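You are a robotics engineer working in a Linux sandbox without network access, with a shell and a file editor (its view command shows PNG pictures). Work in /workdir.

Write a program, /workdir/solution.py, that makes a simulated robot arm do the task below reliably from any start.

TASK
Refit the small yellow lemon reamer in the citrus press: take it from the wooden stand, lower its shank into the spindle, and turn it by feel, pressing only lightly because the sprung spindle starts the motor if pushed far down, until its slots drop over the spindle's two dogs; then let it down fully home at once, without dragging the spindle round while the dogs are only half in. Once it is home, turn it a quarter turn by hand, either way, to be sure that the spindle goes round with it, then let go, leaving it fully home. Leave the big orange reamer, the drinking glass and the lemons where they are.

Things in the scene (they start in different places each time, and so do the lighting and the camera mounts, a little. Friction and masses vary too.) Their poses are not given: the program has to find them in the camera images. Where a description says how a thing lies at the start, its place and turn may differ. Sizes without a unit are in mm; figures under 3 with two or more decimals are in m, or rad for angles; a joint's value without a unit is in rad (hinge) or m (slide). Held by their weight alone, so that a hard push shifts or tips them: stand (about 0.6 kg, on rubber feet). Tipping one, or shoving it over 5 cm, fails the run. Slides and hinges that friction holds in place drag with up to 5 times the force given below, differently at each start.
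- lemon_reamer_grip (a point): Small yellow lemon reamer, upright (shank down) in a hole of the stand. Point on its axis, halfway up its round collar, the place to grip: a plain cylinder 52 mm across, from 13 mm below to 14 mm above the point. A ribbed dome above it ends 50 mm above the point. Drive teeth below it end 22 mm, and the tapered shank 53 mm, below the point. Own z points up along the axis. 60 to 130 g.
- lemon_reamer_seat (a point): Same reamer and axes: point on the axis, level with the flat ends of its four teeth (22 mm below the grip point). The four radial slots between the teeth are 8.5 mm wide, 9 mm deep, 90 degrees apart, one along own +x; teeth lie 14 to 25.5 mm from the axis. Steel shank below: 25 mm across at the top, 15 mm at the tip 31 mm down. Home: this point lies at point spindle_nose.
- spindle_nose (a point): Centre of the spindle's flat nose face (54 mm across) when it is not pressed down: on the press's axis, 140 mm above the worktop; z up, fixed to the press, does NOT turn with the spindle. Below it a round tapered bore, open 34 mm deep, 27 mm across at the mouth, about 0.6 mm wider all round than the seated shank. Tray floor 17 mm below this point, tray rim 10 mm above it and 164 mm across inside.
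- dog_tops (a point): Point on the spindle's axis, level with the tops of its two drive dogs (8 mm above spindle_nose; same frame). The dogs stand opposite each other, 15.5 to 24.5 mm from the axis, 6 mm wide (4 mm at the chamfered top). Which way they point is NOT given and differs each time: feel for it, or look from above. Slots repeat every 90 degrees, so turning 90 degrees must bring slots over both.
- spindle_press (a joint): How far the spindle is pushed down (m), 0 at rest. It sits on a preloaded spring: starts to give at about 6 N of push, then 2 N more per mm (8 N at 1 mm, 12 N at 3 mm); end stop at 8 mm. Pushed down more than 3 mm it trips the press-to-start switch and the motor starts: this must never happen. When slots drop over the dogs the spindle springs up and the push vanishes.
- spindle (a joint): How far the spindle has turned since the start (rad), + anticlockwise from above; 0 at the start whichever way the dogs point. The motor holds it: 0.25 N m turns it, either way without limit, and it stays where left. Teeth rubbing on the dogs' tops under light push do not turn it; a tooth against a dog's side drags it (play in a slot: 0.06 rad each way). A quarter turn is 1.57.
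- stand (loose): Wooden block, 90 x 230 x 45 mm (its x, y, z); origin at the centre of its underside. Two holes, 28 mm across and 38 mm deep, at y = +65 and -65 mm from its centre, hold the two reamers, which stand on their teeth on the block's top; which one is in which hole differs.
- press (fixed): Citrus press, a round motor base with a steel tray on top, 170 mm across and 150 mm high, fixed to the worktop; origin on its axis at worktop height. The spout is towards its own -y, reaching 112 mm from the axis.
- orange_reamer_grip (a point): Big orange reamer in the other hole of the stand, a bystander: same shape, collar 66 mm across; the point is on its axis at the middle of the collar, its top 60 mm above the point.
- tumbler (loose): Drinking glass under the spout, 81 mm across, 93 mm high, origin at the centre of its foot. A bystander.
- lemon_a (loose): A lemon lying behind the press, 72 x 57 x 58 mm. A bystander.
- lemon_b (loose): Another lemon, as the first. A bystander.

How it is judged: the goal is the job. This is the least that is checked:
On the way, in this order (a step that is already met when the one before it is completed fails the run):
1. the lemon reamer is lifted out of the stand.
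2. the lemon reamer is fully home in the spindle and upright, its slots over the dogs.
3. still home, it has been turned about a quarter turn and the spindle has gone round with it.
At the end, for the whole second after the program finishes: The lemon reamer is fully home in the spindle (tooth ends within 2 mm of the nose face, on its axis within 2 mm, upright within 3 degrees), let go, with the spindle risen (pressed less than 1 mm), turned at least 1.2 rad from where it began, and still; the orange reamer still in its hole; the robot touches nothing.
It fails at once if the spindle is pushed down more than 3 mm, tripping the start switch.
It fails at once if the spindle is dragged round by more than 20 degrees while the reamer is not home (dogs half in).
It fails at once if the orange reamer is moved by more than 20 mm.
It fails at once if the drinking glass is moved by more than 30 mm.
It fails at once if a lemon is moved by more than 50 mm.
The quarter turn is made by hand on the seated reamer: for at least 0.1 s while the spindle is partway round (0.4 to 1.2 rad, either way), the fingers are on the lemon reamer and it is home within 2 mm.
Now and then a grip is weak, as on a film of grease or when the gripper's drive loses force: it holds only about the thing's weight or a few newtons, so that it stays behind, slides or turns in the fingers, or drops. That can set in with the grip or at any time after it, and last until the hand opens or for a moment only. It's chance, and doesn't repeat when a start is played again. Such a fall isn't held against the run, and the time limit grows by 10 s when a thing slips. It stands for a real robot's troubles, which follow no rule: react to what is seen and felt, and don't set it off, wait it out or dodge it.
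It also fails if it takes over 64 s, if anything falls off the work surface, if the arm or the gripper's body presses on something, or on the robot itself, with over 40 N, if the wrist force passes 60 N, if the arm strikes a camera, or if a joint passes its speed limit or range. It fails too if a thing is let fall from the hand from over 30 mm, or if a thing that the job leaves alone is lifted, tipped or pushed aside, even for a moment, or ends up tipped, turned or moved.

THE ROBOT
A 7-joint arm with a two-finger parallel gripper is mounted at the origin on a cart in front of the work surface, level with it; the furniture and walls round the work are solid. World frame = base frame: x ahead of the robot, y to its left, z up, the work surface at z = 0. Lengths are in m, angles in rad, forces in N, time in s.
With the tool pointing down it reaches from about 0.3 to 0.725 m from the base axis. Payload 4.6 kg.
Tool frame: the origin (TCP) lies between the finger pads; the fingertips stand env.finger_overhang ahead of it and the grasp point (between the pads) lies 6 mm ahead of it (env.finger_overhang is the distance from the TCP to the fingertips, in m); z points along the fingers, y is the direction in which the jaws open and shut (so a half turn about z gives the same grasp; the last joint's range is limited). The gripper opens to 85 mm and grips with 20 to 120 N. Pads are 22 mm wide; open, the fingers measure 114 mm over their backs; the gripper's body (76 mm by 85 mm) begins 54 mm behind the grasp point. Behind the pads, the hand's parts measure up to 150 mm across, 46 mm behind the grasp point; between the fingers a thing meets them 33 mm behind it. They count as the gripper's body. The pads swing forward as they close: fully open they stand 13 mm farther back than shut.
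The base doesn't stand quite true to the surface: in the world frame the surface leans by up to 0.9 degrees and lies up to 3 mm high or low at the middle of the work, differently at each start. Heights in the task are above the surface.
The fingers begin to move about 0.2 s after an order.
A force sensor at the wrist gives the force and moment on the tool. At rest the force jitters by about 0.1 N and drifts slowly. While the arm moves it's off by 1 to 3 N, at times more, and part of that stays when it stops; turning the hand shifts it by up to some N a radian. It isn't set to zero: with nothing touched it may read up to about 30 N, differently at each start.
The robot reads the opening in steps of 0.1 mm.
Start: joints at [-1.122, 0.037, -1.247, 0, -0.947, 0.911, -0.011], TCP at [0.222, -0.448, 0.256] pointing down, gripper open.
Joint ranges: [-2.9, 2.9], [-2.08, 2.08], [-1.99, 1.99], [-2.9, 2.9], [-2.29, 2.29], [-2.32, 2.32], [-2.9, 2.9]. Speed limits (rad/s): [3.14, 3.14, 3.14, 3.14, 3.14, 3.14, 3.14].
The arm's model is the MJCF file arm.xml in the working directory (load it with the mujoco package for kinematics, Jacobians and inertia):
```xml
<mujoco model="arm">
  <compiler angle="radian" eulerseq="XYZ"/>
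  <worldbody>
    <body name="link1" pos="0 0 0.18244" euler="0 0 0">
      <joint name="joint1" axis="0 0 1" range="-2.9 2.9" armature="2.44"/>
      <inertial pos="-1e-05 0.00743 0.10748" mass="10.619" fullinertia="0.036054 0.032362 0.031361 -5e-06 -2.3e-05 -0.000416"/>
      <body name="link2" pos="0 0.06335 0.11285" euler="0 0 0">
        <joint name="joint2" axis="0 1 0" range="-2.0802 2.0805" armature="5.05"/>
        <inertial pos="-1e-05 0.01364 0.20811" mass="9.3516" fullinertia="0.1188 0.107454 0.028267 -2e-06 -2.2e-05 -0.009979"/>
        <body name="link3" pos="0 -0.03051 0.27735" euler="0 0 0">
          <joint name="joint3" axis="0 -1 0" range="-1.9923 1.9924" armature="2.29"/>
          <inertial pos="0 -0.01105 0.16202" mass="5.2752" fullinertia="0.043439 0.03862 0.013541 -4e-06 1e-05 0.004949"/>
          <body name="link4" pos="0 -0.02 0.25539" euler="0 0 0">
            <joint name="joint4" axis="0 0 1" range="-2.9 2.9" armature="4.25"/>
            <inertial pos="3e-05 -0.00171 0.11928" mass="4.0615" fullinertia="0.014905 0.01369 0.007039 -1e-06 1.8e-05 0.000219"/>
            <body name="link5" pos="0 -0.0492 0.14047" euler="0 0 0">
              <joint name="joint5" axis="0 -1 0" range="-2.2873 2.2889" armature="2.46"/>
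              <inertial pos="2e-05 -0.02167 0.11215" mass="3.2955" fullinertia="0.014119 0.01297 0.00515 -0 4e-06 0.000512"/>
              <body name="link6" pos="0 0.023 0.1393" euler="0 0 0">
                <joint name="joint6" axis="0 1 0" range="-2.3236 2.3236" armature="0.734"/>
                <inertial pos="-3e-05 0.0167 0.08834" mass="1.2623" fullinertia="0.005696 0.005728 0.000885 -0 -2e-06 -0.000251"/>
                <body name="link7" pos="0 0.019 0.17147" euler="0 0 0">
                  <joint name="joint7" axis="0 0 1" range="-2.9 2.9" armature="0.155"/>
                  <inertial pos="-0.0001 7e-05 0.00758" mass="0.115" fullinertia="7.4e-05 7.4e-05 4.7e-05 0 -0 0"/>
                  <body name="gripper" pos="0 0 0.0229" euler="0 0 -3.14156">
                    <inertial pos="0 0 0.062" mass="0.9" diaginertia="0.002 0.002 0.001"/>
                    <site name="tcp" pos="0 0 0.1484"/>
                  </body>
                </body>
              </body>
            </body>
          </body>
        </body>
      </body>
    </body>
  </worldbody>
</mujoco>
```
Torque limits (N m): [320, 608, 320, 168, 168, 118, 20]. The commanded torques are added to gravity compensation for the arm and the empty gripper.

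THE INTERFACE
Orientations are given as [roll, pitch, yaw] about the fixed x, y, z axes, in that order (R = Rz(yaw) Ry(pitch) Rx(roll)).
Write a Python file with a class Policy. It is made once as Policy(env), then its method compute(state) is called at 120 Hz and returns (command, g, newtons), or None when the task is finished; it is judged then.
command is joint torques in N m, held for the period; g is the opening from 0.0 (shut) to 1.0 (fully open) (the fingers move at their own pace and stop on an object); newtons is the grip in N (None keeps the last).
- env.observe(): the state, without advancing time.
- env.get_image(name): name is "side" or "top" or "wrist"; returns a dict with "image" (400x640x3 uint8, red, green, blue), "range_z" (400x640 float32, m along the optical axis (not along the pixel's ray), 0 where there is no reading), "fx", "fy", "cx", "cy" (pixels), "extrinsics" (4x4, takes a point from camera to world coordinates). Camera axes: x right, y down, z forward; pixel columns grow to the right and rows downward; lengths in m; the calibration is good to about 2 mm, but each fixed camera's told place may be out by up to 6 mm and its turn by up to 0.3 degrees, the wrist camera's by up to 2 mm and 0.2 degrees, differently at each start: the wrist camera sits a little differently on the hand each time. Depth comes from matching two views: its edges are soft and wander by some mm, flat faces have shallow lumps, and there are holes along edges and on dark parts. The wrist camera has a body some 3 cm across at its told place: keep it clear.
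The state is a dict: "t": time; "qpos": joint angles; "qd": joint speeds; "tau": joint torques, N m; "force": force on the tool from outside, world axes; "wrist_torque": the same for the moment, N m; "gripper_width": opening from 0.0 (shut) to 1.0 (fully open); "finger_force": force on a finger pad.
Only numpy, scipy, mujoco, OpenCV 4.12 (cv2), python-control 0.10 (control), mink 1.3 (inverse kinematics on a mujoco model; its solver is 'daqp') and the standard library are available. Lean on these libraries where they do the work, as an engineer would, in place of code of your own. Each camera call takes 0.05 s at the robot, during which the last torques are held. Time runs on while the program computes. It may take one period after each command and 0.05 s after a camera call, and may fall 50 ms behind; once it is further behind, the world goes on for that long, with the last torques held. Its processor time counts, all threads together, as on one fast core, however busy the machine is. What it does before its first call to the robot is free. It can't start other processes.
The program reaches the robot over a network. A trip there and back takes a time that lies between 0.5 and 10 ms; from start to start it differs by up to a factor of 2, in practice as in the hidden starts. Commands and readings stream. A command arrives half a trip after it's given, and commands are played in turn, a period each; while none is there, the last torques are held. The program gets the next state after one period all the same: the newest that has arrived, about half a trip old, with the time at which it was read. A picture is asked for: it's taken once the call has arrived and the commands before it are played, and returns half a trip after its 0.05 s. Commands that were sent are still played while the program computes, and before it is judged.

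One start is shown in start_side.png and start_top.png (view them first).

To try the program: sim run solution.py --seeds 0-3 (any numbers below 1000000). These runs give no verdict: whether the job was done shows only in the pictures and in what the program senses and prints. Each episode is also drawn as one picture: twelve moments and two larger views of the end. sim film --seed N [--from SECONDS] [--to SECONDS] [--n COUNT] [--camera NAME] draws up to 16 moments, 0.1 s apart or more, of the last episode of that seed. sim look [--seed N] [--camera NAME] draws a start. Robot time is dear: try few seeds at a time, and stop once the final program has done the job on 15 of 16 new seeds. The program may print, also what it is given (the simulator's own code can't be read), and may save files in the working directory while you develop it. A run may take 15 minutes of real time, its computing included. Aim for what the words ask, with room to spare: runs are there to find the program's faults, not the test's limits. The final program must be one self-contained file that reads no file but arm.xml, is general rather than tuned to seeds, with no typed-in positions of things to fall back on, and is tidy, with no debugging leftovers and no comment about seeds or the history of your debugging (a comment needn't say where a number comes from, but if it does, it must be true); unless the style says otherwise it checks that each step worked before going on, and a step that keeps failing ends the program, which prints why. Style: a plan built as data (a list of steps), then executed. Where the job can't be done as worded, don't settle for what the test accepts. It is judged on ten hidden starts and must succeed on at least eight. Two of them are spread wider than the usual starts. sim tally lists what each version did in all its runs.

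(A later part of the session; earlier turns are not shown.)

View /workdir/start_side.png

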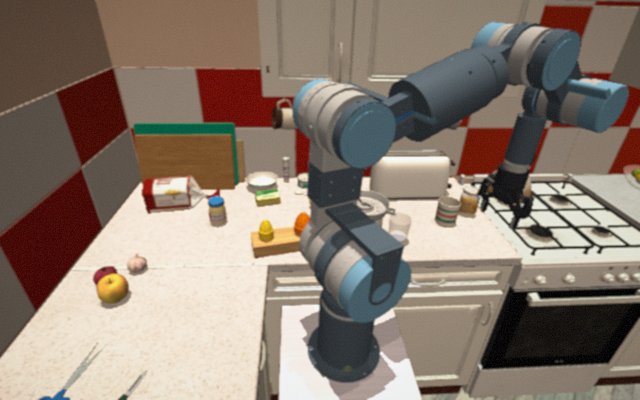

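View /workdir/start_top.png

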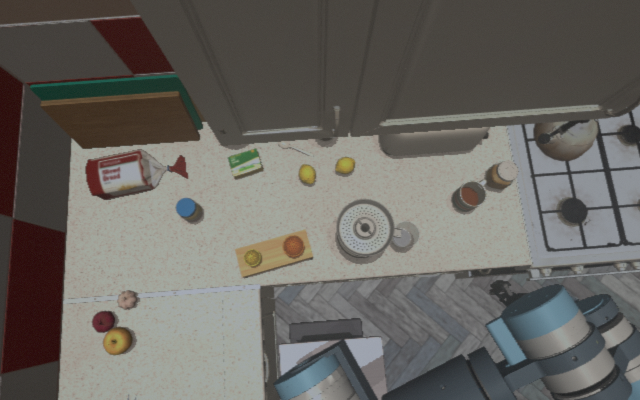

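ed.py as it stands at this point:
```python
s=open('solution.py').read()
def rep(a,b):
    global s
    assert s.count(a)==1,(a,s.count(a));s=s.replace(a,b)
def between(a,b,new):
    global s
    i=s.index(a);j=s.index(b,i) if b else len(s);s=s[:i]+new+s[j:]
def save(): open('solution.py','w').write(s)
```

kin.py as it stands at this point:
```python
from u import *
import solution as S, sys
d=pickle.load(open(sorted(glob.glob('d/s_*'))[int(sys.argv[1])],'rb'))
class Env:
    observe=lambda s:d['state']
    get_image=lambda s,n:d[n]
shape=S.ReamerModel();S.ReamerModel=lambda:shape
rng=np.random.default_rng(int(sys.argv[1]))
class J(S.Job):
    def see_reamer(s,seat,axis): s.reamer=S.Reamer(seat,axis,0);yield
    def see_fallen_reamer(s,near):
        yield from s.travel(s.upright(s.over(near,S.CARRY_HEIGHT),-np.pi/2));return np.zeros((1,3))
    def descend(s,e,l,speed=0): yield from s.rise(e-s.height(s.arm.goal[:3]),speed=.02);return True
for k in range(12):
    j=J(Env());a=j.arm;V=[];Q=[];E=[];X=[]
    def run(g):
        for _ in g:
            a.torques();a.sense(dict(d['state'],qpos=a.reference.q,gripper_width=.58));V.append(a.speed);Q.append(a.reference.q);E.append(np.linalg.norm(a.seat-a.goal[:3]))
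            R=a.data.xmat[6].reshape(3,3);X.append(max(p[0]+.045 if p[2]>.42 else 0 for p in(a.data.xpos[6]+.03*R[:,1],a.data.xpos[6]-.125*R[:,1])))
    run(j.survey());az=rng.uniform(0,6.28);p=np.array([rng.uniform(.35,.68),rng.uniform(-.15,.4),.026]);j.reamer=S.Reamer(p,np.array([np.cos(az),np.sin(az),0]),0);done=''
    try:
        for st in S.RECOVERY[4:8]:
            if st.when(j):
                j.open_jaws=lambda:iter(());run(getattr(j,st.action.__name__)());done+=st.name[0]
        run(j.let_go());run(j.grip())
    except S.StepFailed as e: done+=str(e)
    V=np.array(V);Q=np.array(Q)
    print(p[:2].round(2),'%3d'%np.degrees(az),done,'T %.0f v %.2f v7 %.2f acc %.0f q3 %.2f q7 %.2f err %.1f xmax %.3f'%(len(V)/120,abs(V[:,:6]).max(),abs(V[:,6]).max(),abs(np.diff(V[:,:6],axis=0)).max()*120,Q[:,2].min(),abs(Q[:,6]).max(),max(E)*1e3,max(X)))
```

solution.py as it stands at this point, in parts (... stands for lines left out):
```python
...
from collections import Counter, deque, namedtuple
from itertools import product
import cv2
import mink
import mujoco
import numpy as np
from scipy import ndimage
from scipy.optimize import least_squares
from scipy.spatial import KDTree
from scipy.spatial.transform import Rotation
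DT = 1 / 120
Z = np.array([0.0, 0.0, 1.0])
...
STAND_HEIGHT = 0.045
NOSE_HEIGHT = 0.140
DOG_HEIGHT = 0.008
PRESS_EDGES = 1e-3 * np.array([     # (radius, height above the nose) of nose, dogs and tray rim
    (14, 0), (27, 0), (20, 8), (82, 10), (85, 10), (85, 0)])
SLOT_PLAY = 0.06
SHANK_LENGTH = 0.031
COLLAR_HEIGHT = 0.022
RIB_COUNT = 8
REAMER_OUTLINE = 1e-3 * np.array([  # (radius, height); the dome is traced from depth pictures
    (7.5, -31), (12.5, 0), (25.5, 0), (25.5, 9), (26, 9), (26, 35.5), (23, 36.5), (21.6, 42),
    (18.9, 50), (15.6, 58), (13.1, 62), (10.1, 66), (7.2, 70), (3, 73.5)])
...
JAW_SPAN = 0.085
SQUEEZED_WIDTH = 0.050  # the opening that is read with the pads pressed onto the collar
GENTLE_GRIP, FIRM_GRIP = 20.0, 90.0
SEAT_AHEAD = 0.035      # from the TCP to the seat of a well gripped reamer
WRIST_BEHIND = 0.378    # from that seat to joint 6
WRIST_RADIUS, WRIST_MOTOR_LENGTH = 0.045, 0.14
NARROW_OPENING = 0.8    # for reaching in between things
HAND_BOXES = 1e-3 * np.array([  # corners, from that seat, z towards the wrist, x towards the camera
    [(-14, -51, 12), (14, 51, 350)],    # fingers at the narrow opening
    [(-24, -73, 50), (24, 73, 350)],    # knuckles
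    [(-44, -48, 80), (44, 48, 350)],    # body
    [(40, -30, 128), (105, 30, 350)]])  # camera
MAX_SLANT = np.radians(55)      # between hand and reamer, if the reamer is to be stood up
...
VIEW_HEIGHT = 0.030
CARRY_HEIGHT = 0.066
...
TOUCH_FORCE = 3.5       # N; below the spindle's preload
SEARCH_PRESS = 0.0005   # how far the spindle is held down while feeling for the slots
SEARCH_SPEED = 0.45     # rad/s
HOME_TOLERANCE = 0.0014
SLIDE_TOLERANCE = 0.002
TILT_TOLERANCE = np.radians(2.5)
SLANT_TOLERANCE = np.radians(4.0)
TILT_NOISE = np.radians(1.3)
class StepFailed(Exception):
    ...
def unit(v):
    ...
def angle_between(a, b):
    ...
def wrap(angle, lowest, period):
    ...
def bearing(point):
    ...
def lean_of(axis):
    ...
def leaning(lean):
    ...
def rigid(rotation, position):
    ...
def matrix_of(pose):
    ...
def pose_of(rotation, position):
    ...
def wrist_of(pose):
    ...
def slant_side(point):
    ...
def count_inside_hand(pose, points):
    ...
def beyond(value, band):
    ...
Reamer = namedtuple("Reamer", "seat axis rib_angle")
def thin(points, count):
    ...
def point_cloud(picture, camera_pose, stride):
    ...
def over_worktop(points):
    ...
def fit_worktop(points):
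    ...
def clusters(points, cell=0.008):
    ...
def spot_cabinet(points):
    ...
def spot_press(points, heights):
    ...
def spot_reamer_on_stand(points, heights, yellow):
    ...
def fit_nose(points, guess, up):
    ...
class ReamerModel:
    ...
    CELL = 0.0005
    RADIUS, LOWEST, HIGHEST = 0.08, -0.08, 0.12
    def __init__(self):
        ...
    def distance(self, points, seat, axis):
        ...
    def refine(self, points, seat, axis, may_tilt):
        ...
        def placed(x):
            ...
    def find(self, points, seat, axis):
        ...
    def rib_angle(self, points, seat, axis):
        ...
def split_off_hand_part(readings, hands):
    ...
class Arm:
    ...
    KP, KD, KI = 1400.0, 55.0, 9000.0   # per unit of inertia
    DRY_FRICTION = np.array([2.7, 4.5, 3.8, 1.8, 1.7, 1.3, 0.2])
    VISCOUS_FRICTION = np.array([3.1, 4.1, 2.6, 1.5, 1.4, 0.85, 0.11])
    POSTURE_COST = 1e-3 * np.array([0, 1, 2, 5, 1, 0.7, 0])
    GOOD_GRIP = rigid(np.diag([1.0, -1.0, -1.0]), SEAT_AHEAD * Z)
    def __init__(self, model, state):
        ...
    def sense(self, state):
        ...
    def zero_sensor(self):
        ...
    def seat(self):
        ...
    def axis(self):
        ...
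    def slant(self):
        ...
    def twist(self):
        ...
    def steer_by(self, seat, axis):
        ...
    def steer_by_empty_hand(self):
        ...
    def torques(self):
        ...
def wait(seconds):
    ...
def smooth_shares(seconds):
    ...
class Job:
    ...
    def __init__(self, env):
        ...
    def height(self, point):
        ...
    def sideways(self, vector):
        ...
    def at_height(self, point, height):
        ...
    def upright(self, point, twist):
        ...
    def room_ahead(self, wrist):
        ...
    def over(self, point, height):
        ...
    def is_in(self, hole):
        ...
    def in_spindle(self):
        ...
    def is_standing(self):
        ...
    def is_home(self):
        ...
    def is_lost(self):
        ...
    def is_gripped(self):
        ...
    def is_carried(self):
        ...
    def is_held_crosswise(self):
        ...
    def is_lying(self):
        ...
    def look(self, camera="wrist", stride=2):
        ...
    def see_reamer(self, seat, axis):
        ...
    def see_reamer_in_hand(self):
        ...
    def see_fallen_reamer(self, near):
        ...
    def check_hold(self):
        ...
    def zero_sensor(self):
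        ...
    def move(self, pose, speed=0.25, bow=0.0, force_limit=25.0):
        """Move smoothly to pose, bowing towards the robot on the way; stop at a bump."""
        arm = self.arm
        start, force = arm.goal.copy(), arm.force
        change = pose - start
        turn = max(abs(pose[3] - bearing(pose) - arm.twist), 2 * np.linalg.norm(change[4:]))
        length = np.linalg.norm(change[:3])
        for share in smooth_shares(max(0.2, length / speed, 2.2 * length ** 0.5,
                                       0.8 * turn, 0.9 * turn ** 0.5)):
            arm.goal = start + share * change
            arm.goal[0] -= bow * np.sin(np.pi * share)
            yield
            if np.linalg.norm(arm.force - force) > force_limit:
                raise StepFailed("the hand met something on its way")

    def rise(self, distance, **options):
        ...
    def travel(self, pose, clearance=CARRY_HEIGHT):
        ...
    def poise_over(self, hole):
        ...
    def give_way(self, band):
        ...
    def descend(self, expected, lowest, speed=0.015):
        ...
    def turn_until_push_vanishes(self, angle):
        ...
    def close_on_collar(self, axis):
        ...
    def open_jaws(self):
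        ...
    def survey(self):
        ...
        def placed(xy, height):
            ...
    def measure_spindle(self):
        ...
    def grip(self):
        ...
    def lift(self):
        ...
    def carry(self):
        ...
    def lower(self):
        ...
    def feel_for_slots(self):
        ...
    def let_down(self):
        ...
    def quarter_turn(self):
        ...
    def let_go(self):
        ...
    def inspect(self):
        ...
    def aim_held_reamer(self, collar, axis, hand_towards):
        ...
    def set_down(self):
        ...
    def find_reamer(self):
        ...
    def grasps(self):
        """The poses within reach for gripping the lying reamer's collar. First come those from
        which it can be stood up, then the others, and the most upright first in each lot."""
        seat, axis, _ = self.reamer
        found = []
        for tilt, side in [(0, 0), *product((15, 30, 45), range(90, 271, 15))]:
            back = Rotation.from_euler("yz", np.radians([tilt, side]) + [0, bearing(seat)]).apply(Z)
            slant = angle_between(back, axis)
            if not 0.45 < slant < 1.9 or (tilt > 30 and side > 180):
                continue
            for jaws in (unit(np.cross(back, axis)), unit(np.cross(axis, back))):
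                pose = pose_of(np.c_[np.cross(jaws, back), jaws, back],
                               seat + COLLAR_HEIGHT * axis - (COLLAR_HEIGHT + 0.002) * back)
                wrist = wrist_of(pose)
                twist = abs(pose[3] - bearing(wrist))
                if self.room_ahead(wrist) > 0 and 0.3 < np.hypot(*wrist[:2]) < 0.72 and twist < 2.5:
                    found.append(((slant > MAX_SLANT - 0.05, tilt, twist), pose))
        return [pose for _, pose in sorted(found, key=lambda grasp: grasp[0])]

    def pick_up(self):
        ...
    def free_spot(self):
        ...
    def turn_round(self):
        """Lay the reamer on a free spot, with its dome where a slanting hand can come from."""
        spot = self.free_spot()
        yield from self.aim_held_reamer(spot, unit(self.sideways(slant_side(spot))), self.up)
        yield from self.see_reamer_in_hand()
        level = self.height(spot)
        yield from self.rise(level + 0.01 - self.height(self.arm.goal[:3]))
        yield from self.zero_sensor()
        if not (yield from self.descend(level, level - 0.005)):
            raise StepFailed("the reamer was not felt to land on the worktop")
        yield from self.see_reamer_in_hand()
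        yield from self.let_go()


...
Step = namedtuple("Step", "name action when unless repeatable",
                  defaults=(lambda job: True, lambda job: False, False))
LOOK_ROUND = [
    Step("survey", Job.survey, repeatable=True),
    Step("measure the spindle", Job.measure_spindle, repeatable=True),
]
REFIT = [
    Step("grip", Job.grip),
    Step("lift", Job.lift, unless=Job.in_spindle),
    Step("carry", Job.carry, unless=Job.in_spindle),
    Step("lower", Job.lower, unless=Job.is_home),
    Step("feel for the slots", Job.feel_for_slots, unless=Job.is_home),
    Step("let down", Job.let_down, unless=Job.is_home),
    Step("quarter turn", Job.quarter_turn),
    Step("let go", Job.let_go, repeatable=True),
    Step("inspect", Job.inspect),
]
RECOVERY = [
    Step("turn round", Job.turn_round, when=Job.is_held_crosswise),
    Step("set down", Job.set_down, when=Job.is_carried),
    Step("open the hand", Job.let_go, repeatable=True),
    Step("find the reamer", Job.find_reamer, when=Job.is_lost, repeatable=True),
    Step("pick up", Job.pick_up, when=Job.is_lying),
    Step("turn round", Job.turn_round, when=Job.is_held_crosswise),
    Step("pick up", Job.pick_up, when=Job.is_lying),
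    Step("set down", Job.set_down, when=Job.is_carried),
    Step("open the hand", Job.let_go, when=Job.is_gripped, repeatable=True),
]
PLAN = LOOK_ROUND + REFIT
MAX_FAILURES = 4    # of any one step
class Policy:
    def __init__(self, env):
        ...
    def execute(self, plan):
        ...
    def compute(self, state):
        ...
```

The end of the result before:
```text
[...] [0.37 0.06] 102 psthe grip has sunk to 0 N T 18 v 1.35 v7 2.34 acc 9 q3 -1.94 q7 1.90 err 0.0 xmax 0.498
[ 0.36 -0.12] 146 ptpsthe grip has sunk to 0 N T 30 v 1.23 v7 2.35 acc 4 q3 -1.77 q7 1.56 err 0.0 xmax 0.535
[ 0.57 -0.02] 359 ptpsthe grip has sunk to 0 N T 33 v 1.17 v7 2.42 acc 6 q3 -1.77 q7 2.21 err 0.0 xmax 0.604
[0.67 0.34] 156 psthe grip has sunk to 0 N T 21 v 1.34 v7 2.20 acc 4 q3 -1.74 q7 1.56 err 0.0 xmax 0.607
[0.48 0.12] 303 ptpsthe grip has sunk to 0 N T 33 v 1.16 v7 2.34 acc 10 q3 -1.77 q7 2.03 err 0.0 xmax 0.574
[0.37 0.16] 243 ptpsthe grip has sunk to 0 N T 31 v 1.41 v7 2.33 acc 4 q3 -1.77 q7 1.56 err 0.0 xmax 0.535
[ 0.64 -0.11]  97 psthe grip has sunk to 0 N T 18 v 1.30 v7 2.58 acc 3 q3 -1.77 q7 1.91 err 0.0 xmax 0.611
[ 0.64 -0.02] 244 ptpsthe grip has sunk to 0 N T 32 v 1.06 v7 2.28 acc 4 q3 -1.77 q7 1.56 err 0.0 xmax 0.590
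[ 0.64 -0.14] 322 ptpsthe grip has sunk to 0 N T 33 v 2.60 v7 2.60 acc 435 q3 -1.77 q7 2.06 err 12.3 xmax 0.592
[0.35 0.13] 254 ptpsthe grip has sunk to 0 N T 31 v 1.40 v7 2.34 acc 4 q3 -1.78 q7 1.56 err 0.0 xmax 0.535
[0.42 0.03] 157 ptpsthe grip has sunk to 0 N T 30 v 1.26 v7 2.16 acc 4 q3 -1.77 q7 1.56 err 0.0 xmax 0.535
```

```bash
cd /workdir; python - <<'E'
from ed import *
rep("0.3 < np.hypot(*wrist[:2]) < 0.72 and twist < 2.5:","0.36 < np.hypot(*wrist[:2]) < 0.7 and twist < 2.5:")
between('''        """Lay the reamer on a free spot''',"        yield from self.rise(level + 0.01",'''        """Lay the reamer on a free spot, with its dome where a slanting hand can come from. It
        goes down dome first if the hand would otherwise have to lean outwards."""
        spot, dip = self.free_spot(), max(0.0, self.arm.slant - np.pi / 2)
        axis = np.cos(dip) * unit(self.sideways(slant_side(spot))) - np.sin(dip) * self.up
        yield from self.aim_held_reamer(spot, axis, self.up)
        yield from self.see_reamer_in_hand()
        level = np.max(REAMER_OUTLINE @ [np.cos(dip), np.sin(dip)]) - NOSE_HEIGHT
''')
rep("2 * np.linalg.norm(change[4:]))","2.5 * np.linalg.norm(change[4:]))")
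save()
E
sed -i 's/gripper_width=.58))/gripper_width=.58,finger_force=90))/' kin.py; for i in 0 1 3 5; do python kin.py $i > k$i.txt 2>&1 & done; wait; cat k?.txt
```

```bash
cd /workdir; sed -n 1,60p solution.py; echo ...; sed -n '/^class Job/,/def quarter_turn/p' solution.py; awk 'length>100' solution.py
```

```text
[ 0.44 -0.13] 229 ptps T 31 v 1.09 v7 2.33 acc 4 q3 -1.65 q7 1.55 err 0.0 xmax 0.589
[0.62 0.35]   5 the hand cannot get at the fallen reamer T 4 v 1.34 v7 1.24 acc 2 q3 -1.49 q7 1.55 err 0.0 xmax 0.598
[0.59 0.15] 218 ptps T 31 v 1.17 v7 2.28 acc 4 q3 -1.65 q7 1.55 err 0.0 xmax 0.597
[ 0.62 -0.15] 336 ptpthe reamer is held too much aslant to be stood up T 20 v 2.60 v7 2.60 acc 574 q3 -1.49 q7 2.03 err 13.9 xmax 0.589
[0.36 0.25] 308 ptps T 33 v 1.44 v7 2.35 acc 4 q3 -1.65 q7 2.03 err 0.0 xmax 0.589
[0.63 0.15]  63 ptps T 34 v 1.38 v7 2.41 acc 7 q3 -1.74 q7 2.03 err 0.0 xmax 0.595
[ 0.49 -0.13] 107 ps T 19 v 1.03 v7 2.23 acc 3 q3 -1.63 q7 1.72 err 0.0 xmax 0.605
[0.57 0.21]  44 ptps T 33 v 2.60 v7 2.60 acc 591 q3 -1.74 q7 2.03 err 9.8 xmax 0.591
[0.48 0.4 ] 221 ps T 21 v 2.27 v7 2.31 acc 91 q3 -1.94 q7 1.55 err 0.1 xmax 0.582
[0.58 0.21] 352 ptpthe reamer is held too much aslant to be stood up T 21 v 2.60 v7 2.60 acc 530 q3 -1.45 q7 2.03 err 2.9 xmax 0.589
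[ 0.48 -0.08] 247 ptps T 32 v 1.07 v7 2.38 acc 4 q3 -1.65 q7 1.55 err 0.0 xmax 0.589
[0.52 0.02] 259 ptps T 32 v 1.06 v7 2.38 acc 4 q3 -1.65 q7 1.55 err 0.0 xmax 0.589
[ 0.66 -0.07] 184 ps T 19 v 1.89 v7 1.85 acc 168 q3 -1.94 q7 1.56 err 0.0 xmax 0.568
[0.45 0.08] 341 ptps T 33 v 1.18 v7 2.35 acc 4 q3 -1.90 q7 2.01 err 0.0 xmax 0.540
[0.49 0.15] 297 ptps T 33 v 1.20 v7 2.35 acc 15 q3 -1.90 q7 2.01 err 0.0 xmax 0.576
[0.6  0.15]   9 the hand cannot get at the fallen reamer T 3 v 1.21 v7 1.33 acc 2 q3 -1.43 q7 1.56 err 0.0 xmax 0.575
[0.61 0.02] 118 ps T 19 v 1.12 v7 2.46 acc 3 q3 -1.89 q7 1.68 err 0.0 xmax 0.567
[0.39 0.07] 163 ptps T 30 v 1.36 v7 2.15 acc 4 q3 -1.90 q7 1.70 err 0.0 xmax 0.519
[0.44 0.26]  73 ptps T 34 v 1.38 v7 2.35 acc 4 q3 -1.90 q7 2.01 err 0.0 xmax 0.564
[0.51 0.39] 100 ptps T 34 v 1.45 v7 2.25 acc 4 q3 -1.90 q7 1.88 err 0.0 xmax 0.586
[0.59 0.15] 346 ptpthe reamer is held too much aslant to be stood up T 20 v 2.60 v7 2.60 acc 521 q3 -1.46 q7 2.01 err 2.3 xmax 0.574
[0.4  0.38]  99 ptps T 34 v 1.54 v7 2.35 acc 4 q3 -1.90 q7 2.01 err 0.0 xmax 0.546
[0.39 0.19] 185 ptps T 30 v 1.50 v7 2.27 acc 4 q3 -1.90 q7 1.70 err 0.0 xmax 0.519
[0.55 0.35] 279 ptpthe reamer is held too much aslant to be stood up T 19 v 1.37 v7 2.03 acc 4 q3 -1.50 q7 1.57 err 0.0 xmax 0.579
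[0.43 0.29]  30 ptps T 34 v 1.35 v7 2.35 acc 4 q3 -1.64 q7 2.30 err 0.0 xmax 0.604
[0.38 0.09] 209 ptps T 30 v 1.34 v7 2.34 acc 4 q3 -1.76 q7 1.61 err 0.0 xmax 0.604
[0.4  0.25] 172 ps T 20 v 1.49 v7 2.47 acc 3 q3 -1.78 q7 1.65 err 0.0 xmax 0.604
[0.48 0.13]  40 ptps T 34 v 1.20 v7 2.40 acc 4 q3 -1.64 q7 2.30 err 0.0 xmax 0.604
[0.54 0.26] 154 ps T 20 v 1.30 v7 2.28 acc 3 q3 -1.59 q7 1.56 err 0.0 xmax 0.604
[0.44 0.21] 344 ptps T 34 v 1.26 v7 2.40 acc 4 q3 -1.64 q7 2.30 err 0.0 xmax 0.604
[ 0.45 -0.15] 250 ptps T 32 v 1.17 v7 2.35 acc 4 q3 -1.64 q7 2.30 err 0.0 xmax 0.604
[0.45 0.02] 350 ptps T 33 v 1.17 v7 2.36 acc 4 q3 -1.64 q7 2.30 err 0.0 xmax 0.604
[0.54 0.11] 320 ptps T 34 v 1.18 v7 2.30 acc 13 q3 -1.68 q7 2.24 err 0.0 xmax 0.604
[0.36 0.24] 278 ptps T 32 v 1.47 v7 2.34 acc 4 q3 -1.64 q7 1.61 err 0.0 xmax 0.604
[0.38 0.21] 134 ps T 19 v 1.51 v7 2.20 acc 4 q3 -1.83 q7 1.68 err 0.0 xmax 0.604
[0.42 0.2 ] 335 ptps T 34 v 1.29 v7 2.39 acc 4 q3 -1.64 q7 2.30 err 0.0 xmax 0.604
[0.62 0.13] 289 ptps T 34 v 1.48 v7 2.21 acc 10 q3 -1.77 q7 1.84 err 0.0 xmax 0.593
[0.37 0.06] 102 ps T 18 v 1.35 v7 2.39 acc 3 q3 -1.74 q7 1.81 err 0.0 xmax 0.498
[ 0.36 -0.12] 146 ptps T 30 v 1.23 v7 2.35 acc 4 q3 -1.77 q7 1.56 err 0.0 xmax 0.535
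[ 0.57 -0.02] 359 ptpthe reamer is held too much aslant to be stood up T 20 v 1.17 v7 2.34 acc 6 q3 -1.50 q7 2.03 err 0.0 xmax 0.590
[0.67 0.34] 156 ps T 21 v 1.34 v7 2.20 acc 3 q3 -1.74 q7 1.56 err 0.0 xmax 0.607
[0.48 0.12] 303 ptps T 33 v 1.16 v7 2.34 acc 10 q3 -1.77 q7 2.03 err 0.0 xmax 0.574
[0.37 0.16] 243 ptps T 31 v 1.41 v7 2.33 acc 4 q3 -1.77 q7 1.56 err 0.0 xmax 0.535
[ 0.64 -0.11]  97 ps T 19 v 1.04 v7 2.58 acc 3 q3 -1.77 q7 1.91 err 0.0 xmax 0.611
[ 0.64 -0.02] 244 ptps T 32 v 1.03 v7 2.28 acc 4 q3 -1.77 q7 1.56 err 0.0 xmax 0.590
[ 0.64 -0.14] 322 ptps T 33 v 2.60 v7 2.60 acc 602 q3 -1.79 q7 2.03 err 3.8 xmax 0.592
[0.35 0.13] 254 ptps T 31 v 1.40 v7 2.34 acc 4 q3 -1.78 q7 1.56 err 0.0 xmax 0.535
[0.42 0.03] 157 ptps T 30 v 1.26 v7 2.16 acc 4 q3 -1.77 q7 1.56 err 0.0 xmax 0.535
```

```text
"""Refit the lemon reamer in the citrus press.

The job is the list PLAN at the end of this file. Each step is a generator that yields once per
control period and raises StepFailed if its own check fails. Policy works through the list, and
after a failure through the list RECOVERY, which gets the reamer standing in a hole again.
"""
from collections import Counter, deque, namedtuple
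from itertools import product

import cv2
import mink
import mujoco
import numpy as np
from scipy import ndimage
from scipy.optimize import least_squares
from scipy.spatial import KDTree
from scipy.spatial.transform import Rotation

DT = 1 / 120
Z = np.array([0.0, 0.0, 1.0])

# The things (m). Heights on the reamer count from its seat, the flat ends of the teeth.
STAND_HEIGHT = 0.045
NOSE_HEIGHT = 0.140
DOG_HEIGHT = 0.008
PRESS_EDGES = 1e-3 * np.array([     # (radius, height above the nose) of nose, dogs and tray rim
    (14, 0), (27, 0), (20, 8), (82, 10), (85, 10), (85, 0)])
SLOT_PLAY = 0.06
SHANK_LENGTH = 0.031
COLLAR_HEIGHT = 0.022
RIB_COUNT = 8
REAMER_OUTLINE = 1e-3 * np.array([  # (radius, height); the dome is traced from depth pictures
    (7.5, -31), (12.5, 0), (25.5, 0), (25.5, 9), (26, 9), (26, 35.5), (23, 36.5), (21.6, 42),
    (18.9, 50), (15.6, 58), (13.1, 62), (10.1, 66), (7.2, 70), (3, 73.5)])

# The hand.
JAW_SPAN = 0.085
SQUEEZED_WIDTH = 0.050  # the opening that is read with the pads pressed onto the collar
GENTLE_GRIP, FIRM_GRIP = 20.0, 90.0
SEAT_AHEAD = 0.035      # from the TCP to the seat of a well gripped reamer
WRIST_BEHIND = 0.378    # from that seat to joint 6
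WRIST_RADIUS, WRIST_MOTOR_LENGTH = 0.045, 0.14
NARROW_OPENING = 0.8    # for reaching in between things
HAND_BOXES = 1e-3 * np.array([  # corners, from that seat, z towards the wrist, x towards the camera
    [(-14, -51, 12), (14, 51, 350)],    # fingers at the narrow opening
    [(-24, -73, 50), (24, 73, 350)],    # knuckles
    [(-44, -48, 80), (44, 48, 350)],    # body
    [(40, -30, 128), (105, 30, 350)]])  # camera
MAX_SLANT = np.radians(55)      # between hand and reamer, if the reamer is to be stood up

# Heights of the seat (or of where it would be, with an empty hand) above the spindle's nose.
VIEW_HEIGHT = 0.030
CARRY_HEIGHT = 0.066

# Working by feel.
TOUCH_FORCE = 3.5       # N; below the spindle's preload
SEARCH_PRESS = 0.0005   # how far the spindle is held down while feeling for the slots
SEARCH_SPEED = 0.45     # rad/s
HOME_TOLERANCE = 0.0014
SLIDE_TOLERANCE = 0.002
...
class Job:
    """What is known about the scene, and the steps that the plan is made of."""

    def __init__(self, env):
        self.env = env
        self.shape = ReamerModel()
        self.arm = Arm(mujoco.MjModel.from_xml_path("arm.xml"), env.observe())
        self.camera_fix = np.eye(4)     # correction of the wrist camera's mount, in tool axes
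        self.up = Z                     # the worktop's normal
        self.parked = self.arm.goal.copy()      # out of the top camera's way
        self.cabinet_x = np.inf
        self.scenery = None             # points on everything but the reamer, from the survey
        self.top_error = np.zeros(3)    # of places seen by the top camera
        self.nose = None
        self.stand_hole = None          # where the reamer's seat is when it is in the stand
        self.reamer = None              # as last seen; None while it is lost
        self.first_hold = None          # its seat in tool axes when gripped; None once let go
        self.touch_height = None        # of the seat above the nose, at the last touch
        self.way = 0.0                  # of the quarter turn, once that is chosen
        self.turned = 0.0               # how far the reamer has gone that way while home

    # Places.

    def height(self, point):
        return (point - self.nose) @ self.up

    def sideways(self, vector):
        return vector - (vector @ self.up) * self.up

    def at_height(self, point, height):
        return point + (height - self.height(point)) * self.up

    def upright(self, point, twist):
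        return np.r_[point, bearing(point) + twist, lean_of(self.up)]

    def room_ahead(self, wrist):
        """The gap between the wrist's housing and the cabinet's handles."""
        bulk = WRIST_RADIUS + WRIST_MOTOR_LENGTH * max(0.0, np.sin(bearing(wrist)))
        return self.cabinet_x - 0.04 - wrist[0] - bulk

    def over(self, point, height):
        """The point at that height over point, or as near to it as an upright hand can go."""
        point = self.at_height(point, height)
        return point + [min(0.0, self.room_ahead(point) - 0.01), 0, 0]

    # How things stand.

    def is_in(self, hole):
        if self.reamer is None:
            return False
        offset = self.reamer.seat - hole
        return (np.linalg.norm(self.sideways(offset)) < 0.007 and offset @ self.up < 0.014
                and angle_between(self.reamer.axis, self.up) < 0.3)

    def in_spindle(self):
        return self.is_in(self.nose)

    def is_standing(self):
        return self.in_spindle() or self.is_in(self.stand_hole)

    def is_home(self):
        return (self.in_spindle() and self.height(self.reamer.seat) < HOME_TOLERANCE
                and angle_between(self.reamer.axis, self.up) < TILT_TOLERANCE)

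    def is_lost(self):
        return self.reamer is None

    def is_gripped(self):
        return self.first_hold is not None

    def is_carried(self):
        return self.is_gripped() and not self.is_lost() and not self.is_standing()

    def is_held_crosswise(self):
        return self.is_carried() and self.arm.slant > MAX_SLANT

    def is_lying(self):
        return not self.is_standing() and not self.is_carried()

    # Seeing.

    def look(self, camera="wrist", stride=2):
        yield from wait(0.1)
        self.arm.resting = True
        yield
        picture = self.env.get_image(camera)
        self.arm.resting = False
        pose, hand = picture["extrinsics"], self.arm.hand
        if camera == "wrist":
            pose = hand @ self.camera_fix @ np.linalg.inv(hand) @ pose
        else:
            pose = rigid(np.eye(3), -self.top_error) @ pose
        return point_cloud(picture, pose, stride)

    def see_reamer(self, seat, axis):
        points, yellow = yield from self.look()
        wood = np.abs(self.height(points) + NOSE_HEIGHT - STAND_HEIGHT) < 0.002
        self.reamer = self.shape.find(points[yellow & ~wood], seat, axis)
        yield
        if self.reamer is None:
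            raise StepFailed("the reamer is not where it should be")

    def see_reamer_in_hand(self):
        """Measure how the reamer sits in the fingers, and steer by that from now on."""
        yield from self.see_reamer(self.arm.seat, self.arm.axis)
        self.arm.steer_by(self.reamer.seat, self.reamer.axis)

    def see_fallen_reamer(self, near):
        """Look from above for the reamer, lying any way round. Returns points on the things around
        it, among them the edges of the press, which it may hide."""
        yield from self.travel(self.upright(self.over(near, CARRY_HEIGHT), -np.pi / 2))
        points, yellow = yield from self.look(stride=1)
        close = points[yellow & (np.linalg.norm(points - near, axis=1) < 0.06)]
        close = close[self.scenery.query(close, distance_upper_bound=0.01)[0] > 0.006]
        self.reamer, fits = None, []
        if len(close) > 200:
            for axis in [Z, *Rotation.from_euler("z", np.pi / 4 * np.c_[:8]).apply([1, 0, 0])]:
                yield from wait(0.04)   # spreads the computing over several periods
                seat = close.mean(0) - 0.015 * Z - 0.03 * axis
                fits.append(self.shape.refine(close, seat, axis, True))
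            self.reamer = self.shape.find(close, *max(fits, key=lambda fit: fit[2])[:2])
        if self.reamer is None:
            raise StepFailed("the fallen reamer could not be made out")
        yield from wait(0.04)
        points = thin(points[(self.height(points) > 0.006 - NOSE_HEIGHT)
                             & (self.height(points) < 0.06)], 8000)
        unseen = self.scenery.data[np.linalg.norm(self.scenery.data - near, axis=1) > 0.08]
        points = np.vstack([points, unseen])
        points = points[(self.shape.distance(points, *self.reamer[:2]) > 0.008)
                        & (np.linalg.norm(points - near, axis=1) < 0.25)]
        press = [(radius * np.cos(angle), radius * np.sin(angle), height)
                 for (radius, height), angle in product(PRESS_EDGES, np.arange(0, 2 * np.pi, 0.04))]
        return np.vstack([points, self.nose + press @ leaning(lean_of(self.up)).T])

    def check_hold(self):
        slide = np.linalg.norm(self.arm.seat_in_hand[:3, 3] - self.first_hold)
        if slide > SLIDE_TOLERANCE or self.arm.slant > SLANT_TOLERANCE:
            raise StepFailed(f"the reamer has slid {1e3 * slide:.1f} mm in the fingers "
                             f"and leans {np.degrees(self.arm.slant):.0f} degrees")
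        if self.arm.squeeze < FIRM_GRIP / 2:
            raise StepFailed(f"the grip has sunk to {self.arm.squeeze:.0f} N")

    # Moving.

    def zero_sensor(self):
        yield from wait(0.15)
        self.arm.zero_sensor()

    def move(self, pose, speed=0.25, bow=0.0, force_limit=25.0):
        """Move smoothly to pose, bowing towards the robot on the way; stop at a bump."""
        arm = self.arm
        start, force = arm.goal.copy(), arm.force
        change = pose - start
        turn = max(abs(pose[3] - bearing(pose) - arm.twist), 2.5 * np.linalg.norm(change[4:]))
        length = np.linalg.norm(change[:3])
        for share in smooth_shares(max(0.2, length / speed, 2.2 * length ** 0.5,
                                       0.8 * turn, 0.9 * turn ** 0.5)):
            arm.goal = start + share * change
            arm.goal[0] -= bow * np.sin(np.pi * share)
            yield
            if np.linalg.norm(arm.force - force) > force_limit:
                raise StepFailed("the hand met something on its way")

    def rise(self, distance, **options):
        yield from self.move(self.arm.goal + np.r_[distance * self.up, 0, 0, 0], **options)

    def travel(self, pose, clearance=CARRY_HEIGHT):
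        """Go up to clearance, across and down to pose, keeping the wrist off the wall cabinet."""
        arm = self.arm
        change = pose - arm.goal
        if np.linalg.norm(self.sideways(change[:3])) > 0.02 or np.linalg.norm(change[3:]) > 0.2:
            if self.height(arm.goal[:3]) < clearance - 0.002:
                yield from self.rise(clearance - self.height(arm.goal[:3]))
            above = np.r_[self.at_height(pose[:3], max(clearance, self.height(pose[:3]))), pose[3:]]
            yield from self.move(above, bow=max(0.0, (pose[0] + arm.goal[0]) / 2 - 0.47))
        if np.linalg.norm(pose - arm.goal) > 1e-6:
            yield from self.move(pose)

    def poise_over(self, hole):
        """From above a hole, bring the shank's tip just over it, however the reamer is held."""
        yield from self.see_reamer_in_hand()
        pose = self.upright(hole + (SHANK_LENGTH + 0.012) * self.up, self.arm.twist)
        yield from self.move(pose, speed=0.1, force_limit=8.0)

    def give_way(self, band):
        """For one period, yield to a sideways force of more than band newtons."""
        speed = 0.0004 * beyond(self.sideways(self.arm.force), band)
        self.arm.goal[:3] += np.clip(speed, -0.006, 0.006) * DT

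    def descend(self, expected, lowest, speed=0.015):
        """Lower the reamer until it rests on something, slowly from the expected height on,
        yielding to sideways force and to twist. Tells whether it touched above lowest."""
        arm = self.arm
        sinking, touching = 0.0, 0
        for _ in range(round(6 / DT)):
            height = self.height(arm.goal[:3])
            if arm.force @ self.up > TOUCH_FORCE:
                if touching == 0:
                    self.touch_height = self.height(arm.seat)
                touching, wanted = touching + 1, 0.0
            else:
                touching, wanted = 0, np.clip(6 * (height - expected), 0.005, speed)
            if touching > 0.12 / DT:
                return True
            if height < lowest and not touching:
                break
            sinking += np.clip(wanted - sinking, -0.5 * DT, 0.15 * DT)
            arm.goal[:3] -= sinking * DT * self.up
            arm.goal[3] += np.clip(2 * beyond(arm.moment @ self.up, 0.04), -0.2, 0.2) * DT
            self.give_way(2.5)
            yield
        return False

    def turn_until_push_vanishes(self, angle):
        """Turn on the dogs' tops by up to angle; if the push vanishes, go on to the middle of the
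        slot and say so. The sensor's zero shifts as the hand turns, so the push is compared with
        what it was a moment ago."""
        arm = self.arm
        pushes = deque([arm.force @ self.up] * 60, maxlen=60)
        rate, done, last_pushed_at, vanished = 0.0, 0.0, 0.0, 0
        while done < abs(angle) or rate > 0 or vanished:
            push = arm.force @ self.up
            if push < np.median(pushes) - TOUCH_FORCE:
                vanished += 1
                if vanished > 0.3 / DT:
                    return True
            else:
                vanished, last_pushed_at = 0, done
                pushes.append(push)
            end = last_pushed_at + SLOT_PLAY if vanished else abs(angle)
            rate += np.clip((SEARCH_SPEED if done < end else 0.0) - rate, -4 * DT, 4 * DT)
            done += rate * DT
            arm.goal[3] += np.sign(angle) * rate * DT
            self.give_way(4.0)
            yield
        return False

    def close_on_collar(self, axis):
        """Close gently, then squeeze. The pads swing forward as they do, so the arm gives way."""
        arm = self.arm
        arm.opening, arm.grip_force = 0.0, GENTLE_GRIP
        yield from self.zero_sensor()
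        for seconds in np.arange(0, 1.4, DT):
            arm.grip_force = np.interp(seconds, [0.4, 1.0], [GENTLE_GRIP, FIRM_GRIP])
            arm.goal[:3] += np.clip(0.0006 * beyond(arm.force, 1.0), -0.008, 0.008) * DT
            yield
        if abs(arm.width - SQUEEZED_WIDTH) > 0.003:
            raise StepFailed(f"the fingers closed to {1e3 * arm.width:.0f} mm, not on the collar")
        yield from self.see_reamer(self.reamer.seat, axis)
        arm.steer_by(self.reamer.seat, self.reamer.axis)
        self.first_hold = arm.seat_in_hand[:3, 3]

    def open_jaws(self):
        self.arm.opening = 1.0
        for _ in wait(2.0):
            if self.arm.width > JAW_SPAN - 0.003:
                return
            yield
        raise StepFailed("the fingers did not open")

    # The steps.

    def survey(self):
        """Find the press and the reamer roughly, from above."""
        points, yellow = yield from self.look("top", stride=1)
        self.cabinet_x = spot_cabinet(points)
        keep = over_worktop(points) & (points[:, 2] < 0.2)
        points, yellow = points[keep], yellow[keep]
        self.up, offset = fit_worktop(points)
        heights = points @ self.up - offset

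        def placed(xy, height):
            return np.r_[xy, (offset + height - xy @ self.up[:2]) / self.up[2]]

        self.nose = placed(spot_press(points, heights), NOSE_HEIGHT)
        self.stand_hole = placed(spot_reamer_on_stand(points, heights, yellow), STAND_HEIGHT)
        self.reamer = Reamer(self.stand_hole, self.up, 0.0)
        things = points[heights > 0.012]
        self.scenery = KDTree(things[self.shape.distance(things, self.stand_hole, self.up) > 0.01])
        yield from self.zero_sensor()

    def measure_spindle(self):
        """Look at the spindle from three sides, which also shows how the wrist camera is off."""
        hands, noses, ups = [], [], []
        for twist in (-np.pi / 2, 0, np.pi / 2):
            yield from self.move(self.upright(self.at_height(self.nose, VIEW_HEIGHT), twist))
            points, _ = yield from self.look()
            hands.append(self.arm.hand)
            ups.append(fit_worktop(points)[0])
            noses.append(fit_nose(points, self.nose, ups[-1]))
        nose, shift, mismatch = split_off_hand_part(noses, hands)
        up, skew, _ = split_off_hand_part(ups, hands)
        if mismatch > 0.001:
            raise StepFailed(f"the views of the spindle disagree by {1e3 * mismatch:.1f} mm")
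        self.top_error = self.nose - nose
        self.scenery = KDTree(self.scenery.data - self.top_error)
        self.nose, self.up = nose, unit(up)
        pivot = np.linalg.inv(hands[-1])[:3] @ np.r_[nose, 1]
        rotation = Rotation.from_rotvec(np.cross(skew, -Z)).as_matrix()
        self.camera_fix = rigid(rotation, pivot - rotation @ (pivot + shift))

    def grip(self):
        """Take the standing reamer by its collar, with the jaws along its lean if it has one."""
        from_stand = not self.in_spindle()
        twist = 0.0 if from_stand else -np.pi / 2 * (self.way or 1.0)
        yield from self.travel(self.upright(self.reamer.seat + 0.07 * self.up, twist), VIEW_HEIGHT)
        yield from self.see_reamer(self.reamer.seat, self.up)
        seat, axis, _ = self.reamer
        if from_stand:
            self.stand_hole = seat
        else:
            seat = self.at_height(self.nose, self.height(seat))
        if angle_between(axis, self.up) > TILT_TOLERANCE:
            across = bearing(self.sideways(axis)) - bearing(seat) + np.pi / 2
            twist = wrap(across, twist / 2 - np.pi / 2, np.pi)
        yield from self.move(self.upright(seat, twist), speed=0.07, force_limit=8.0)
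        yield from self.close_on_collar(self.up)
        self.check_hold()

    def lift(self):
        """Lift the reamer, seeing that it comes along before its shank leaves the hole."""
        for height, speed in ((self.height(self.stand_hole) + SHANK_LENGTH / 2, 0.035),
                              (CARRY_HEIGHT, 0.2)):
            yield from self.rise(height - self.height(self.arm.goal[:3]), speed=speed)
            yield from self.see_reamer_in_hand()
            self.check_hold()

    def carry(self):
        """Bring the reamer's tip just over the spindle's bore."""
        yield from self.travel(self.upright(self.at_height(self.nose, CARRY_HEIGHT), -np.pi / 2))
        yield from self.poise_over(self.nose)

    def lower(self):
        """Lower the shank into the bore until the teeth rest on the dogs, or on the nose."""
        if self.in_spindle():
            yield from self.move(self.upright(self.at_height(self.nose, DOG_HEIGHT + 0.003),
                                              self.arm.twist), speed=0.01)
        yield from self.zero_sensor()
        touched = yield from self.descend(DOG_HEIGHT + 0.001, -0.0015, speed=0.025)
        yield from self.see_reamer_in_hand()
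        self.check_hold()
        if not touched or self.touch_height > DOG_HEIGHT + 0.002:
            raise StepFailed("the teeth were not felt to land on the spindle")

    def feel_for_slots(self):
        """Turn under a light push until the spindle springs up into the slots. The short turn
        back finds a slot whose edge is on a dog's chamfer, which the long turn would drag."""
        yield from self.rise(self.touch_height - SEARCH_PRESS - self.height(self.arm.goal[:3]))
        yield from wait(0.1)
        for angle in (-0.08, np.pi / 2 + 0.2):
            if (yield from self.turn_until_push_vanishes(angle)):
                return
        raise StepFailed("the slots did not drop over the dogs")

    def let_down(self):
        """Let the reamer down over the dogs until its teeth rest on the nose."""
        self.arm.zero_sensor()
        yield from self.descend(0.0, -0.0015)
        yield from self.see_reamer_in_hand()
        self.check_hold()
        if not self.is_home():
            raise StepFailed(f"it stopped {1e3 * self.height(self.reamer.seat):.1f} mm short")

    def quarter_turn(self):
```

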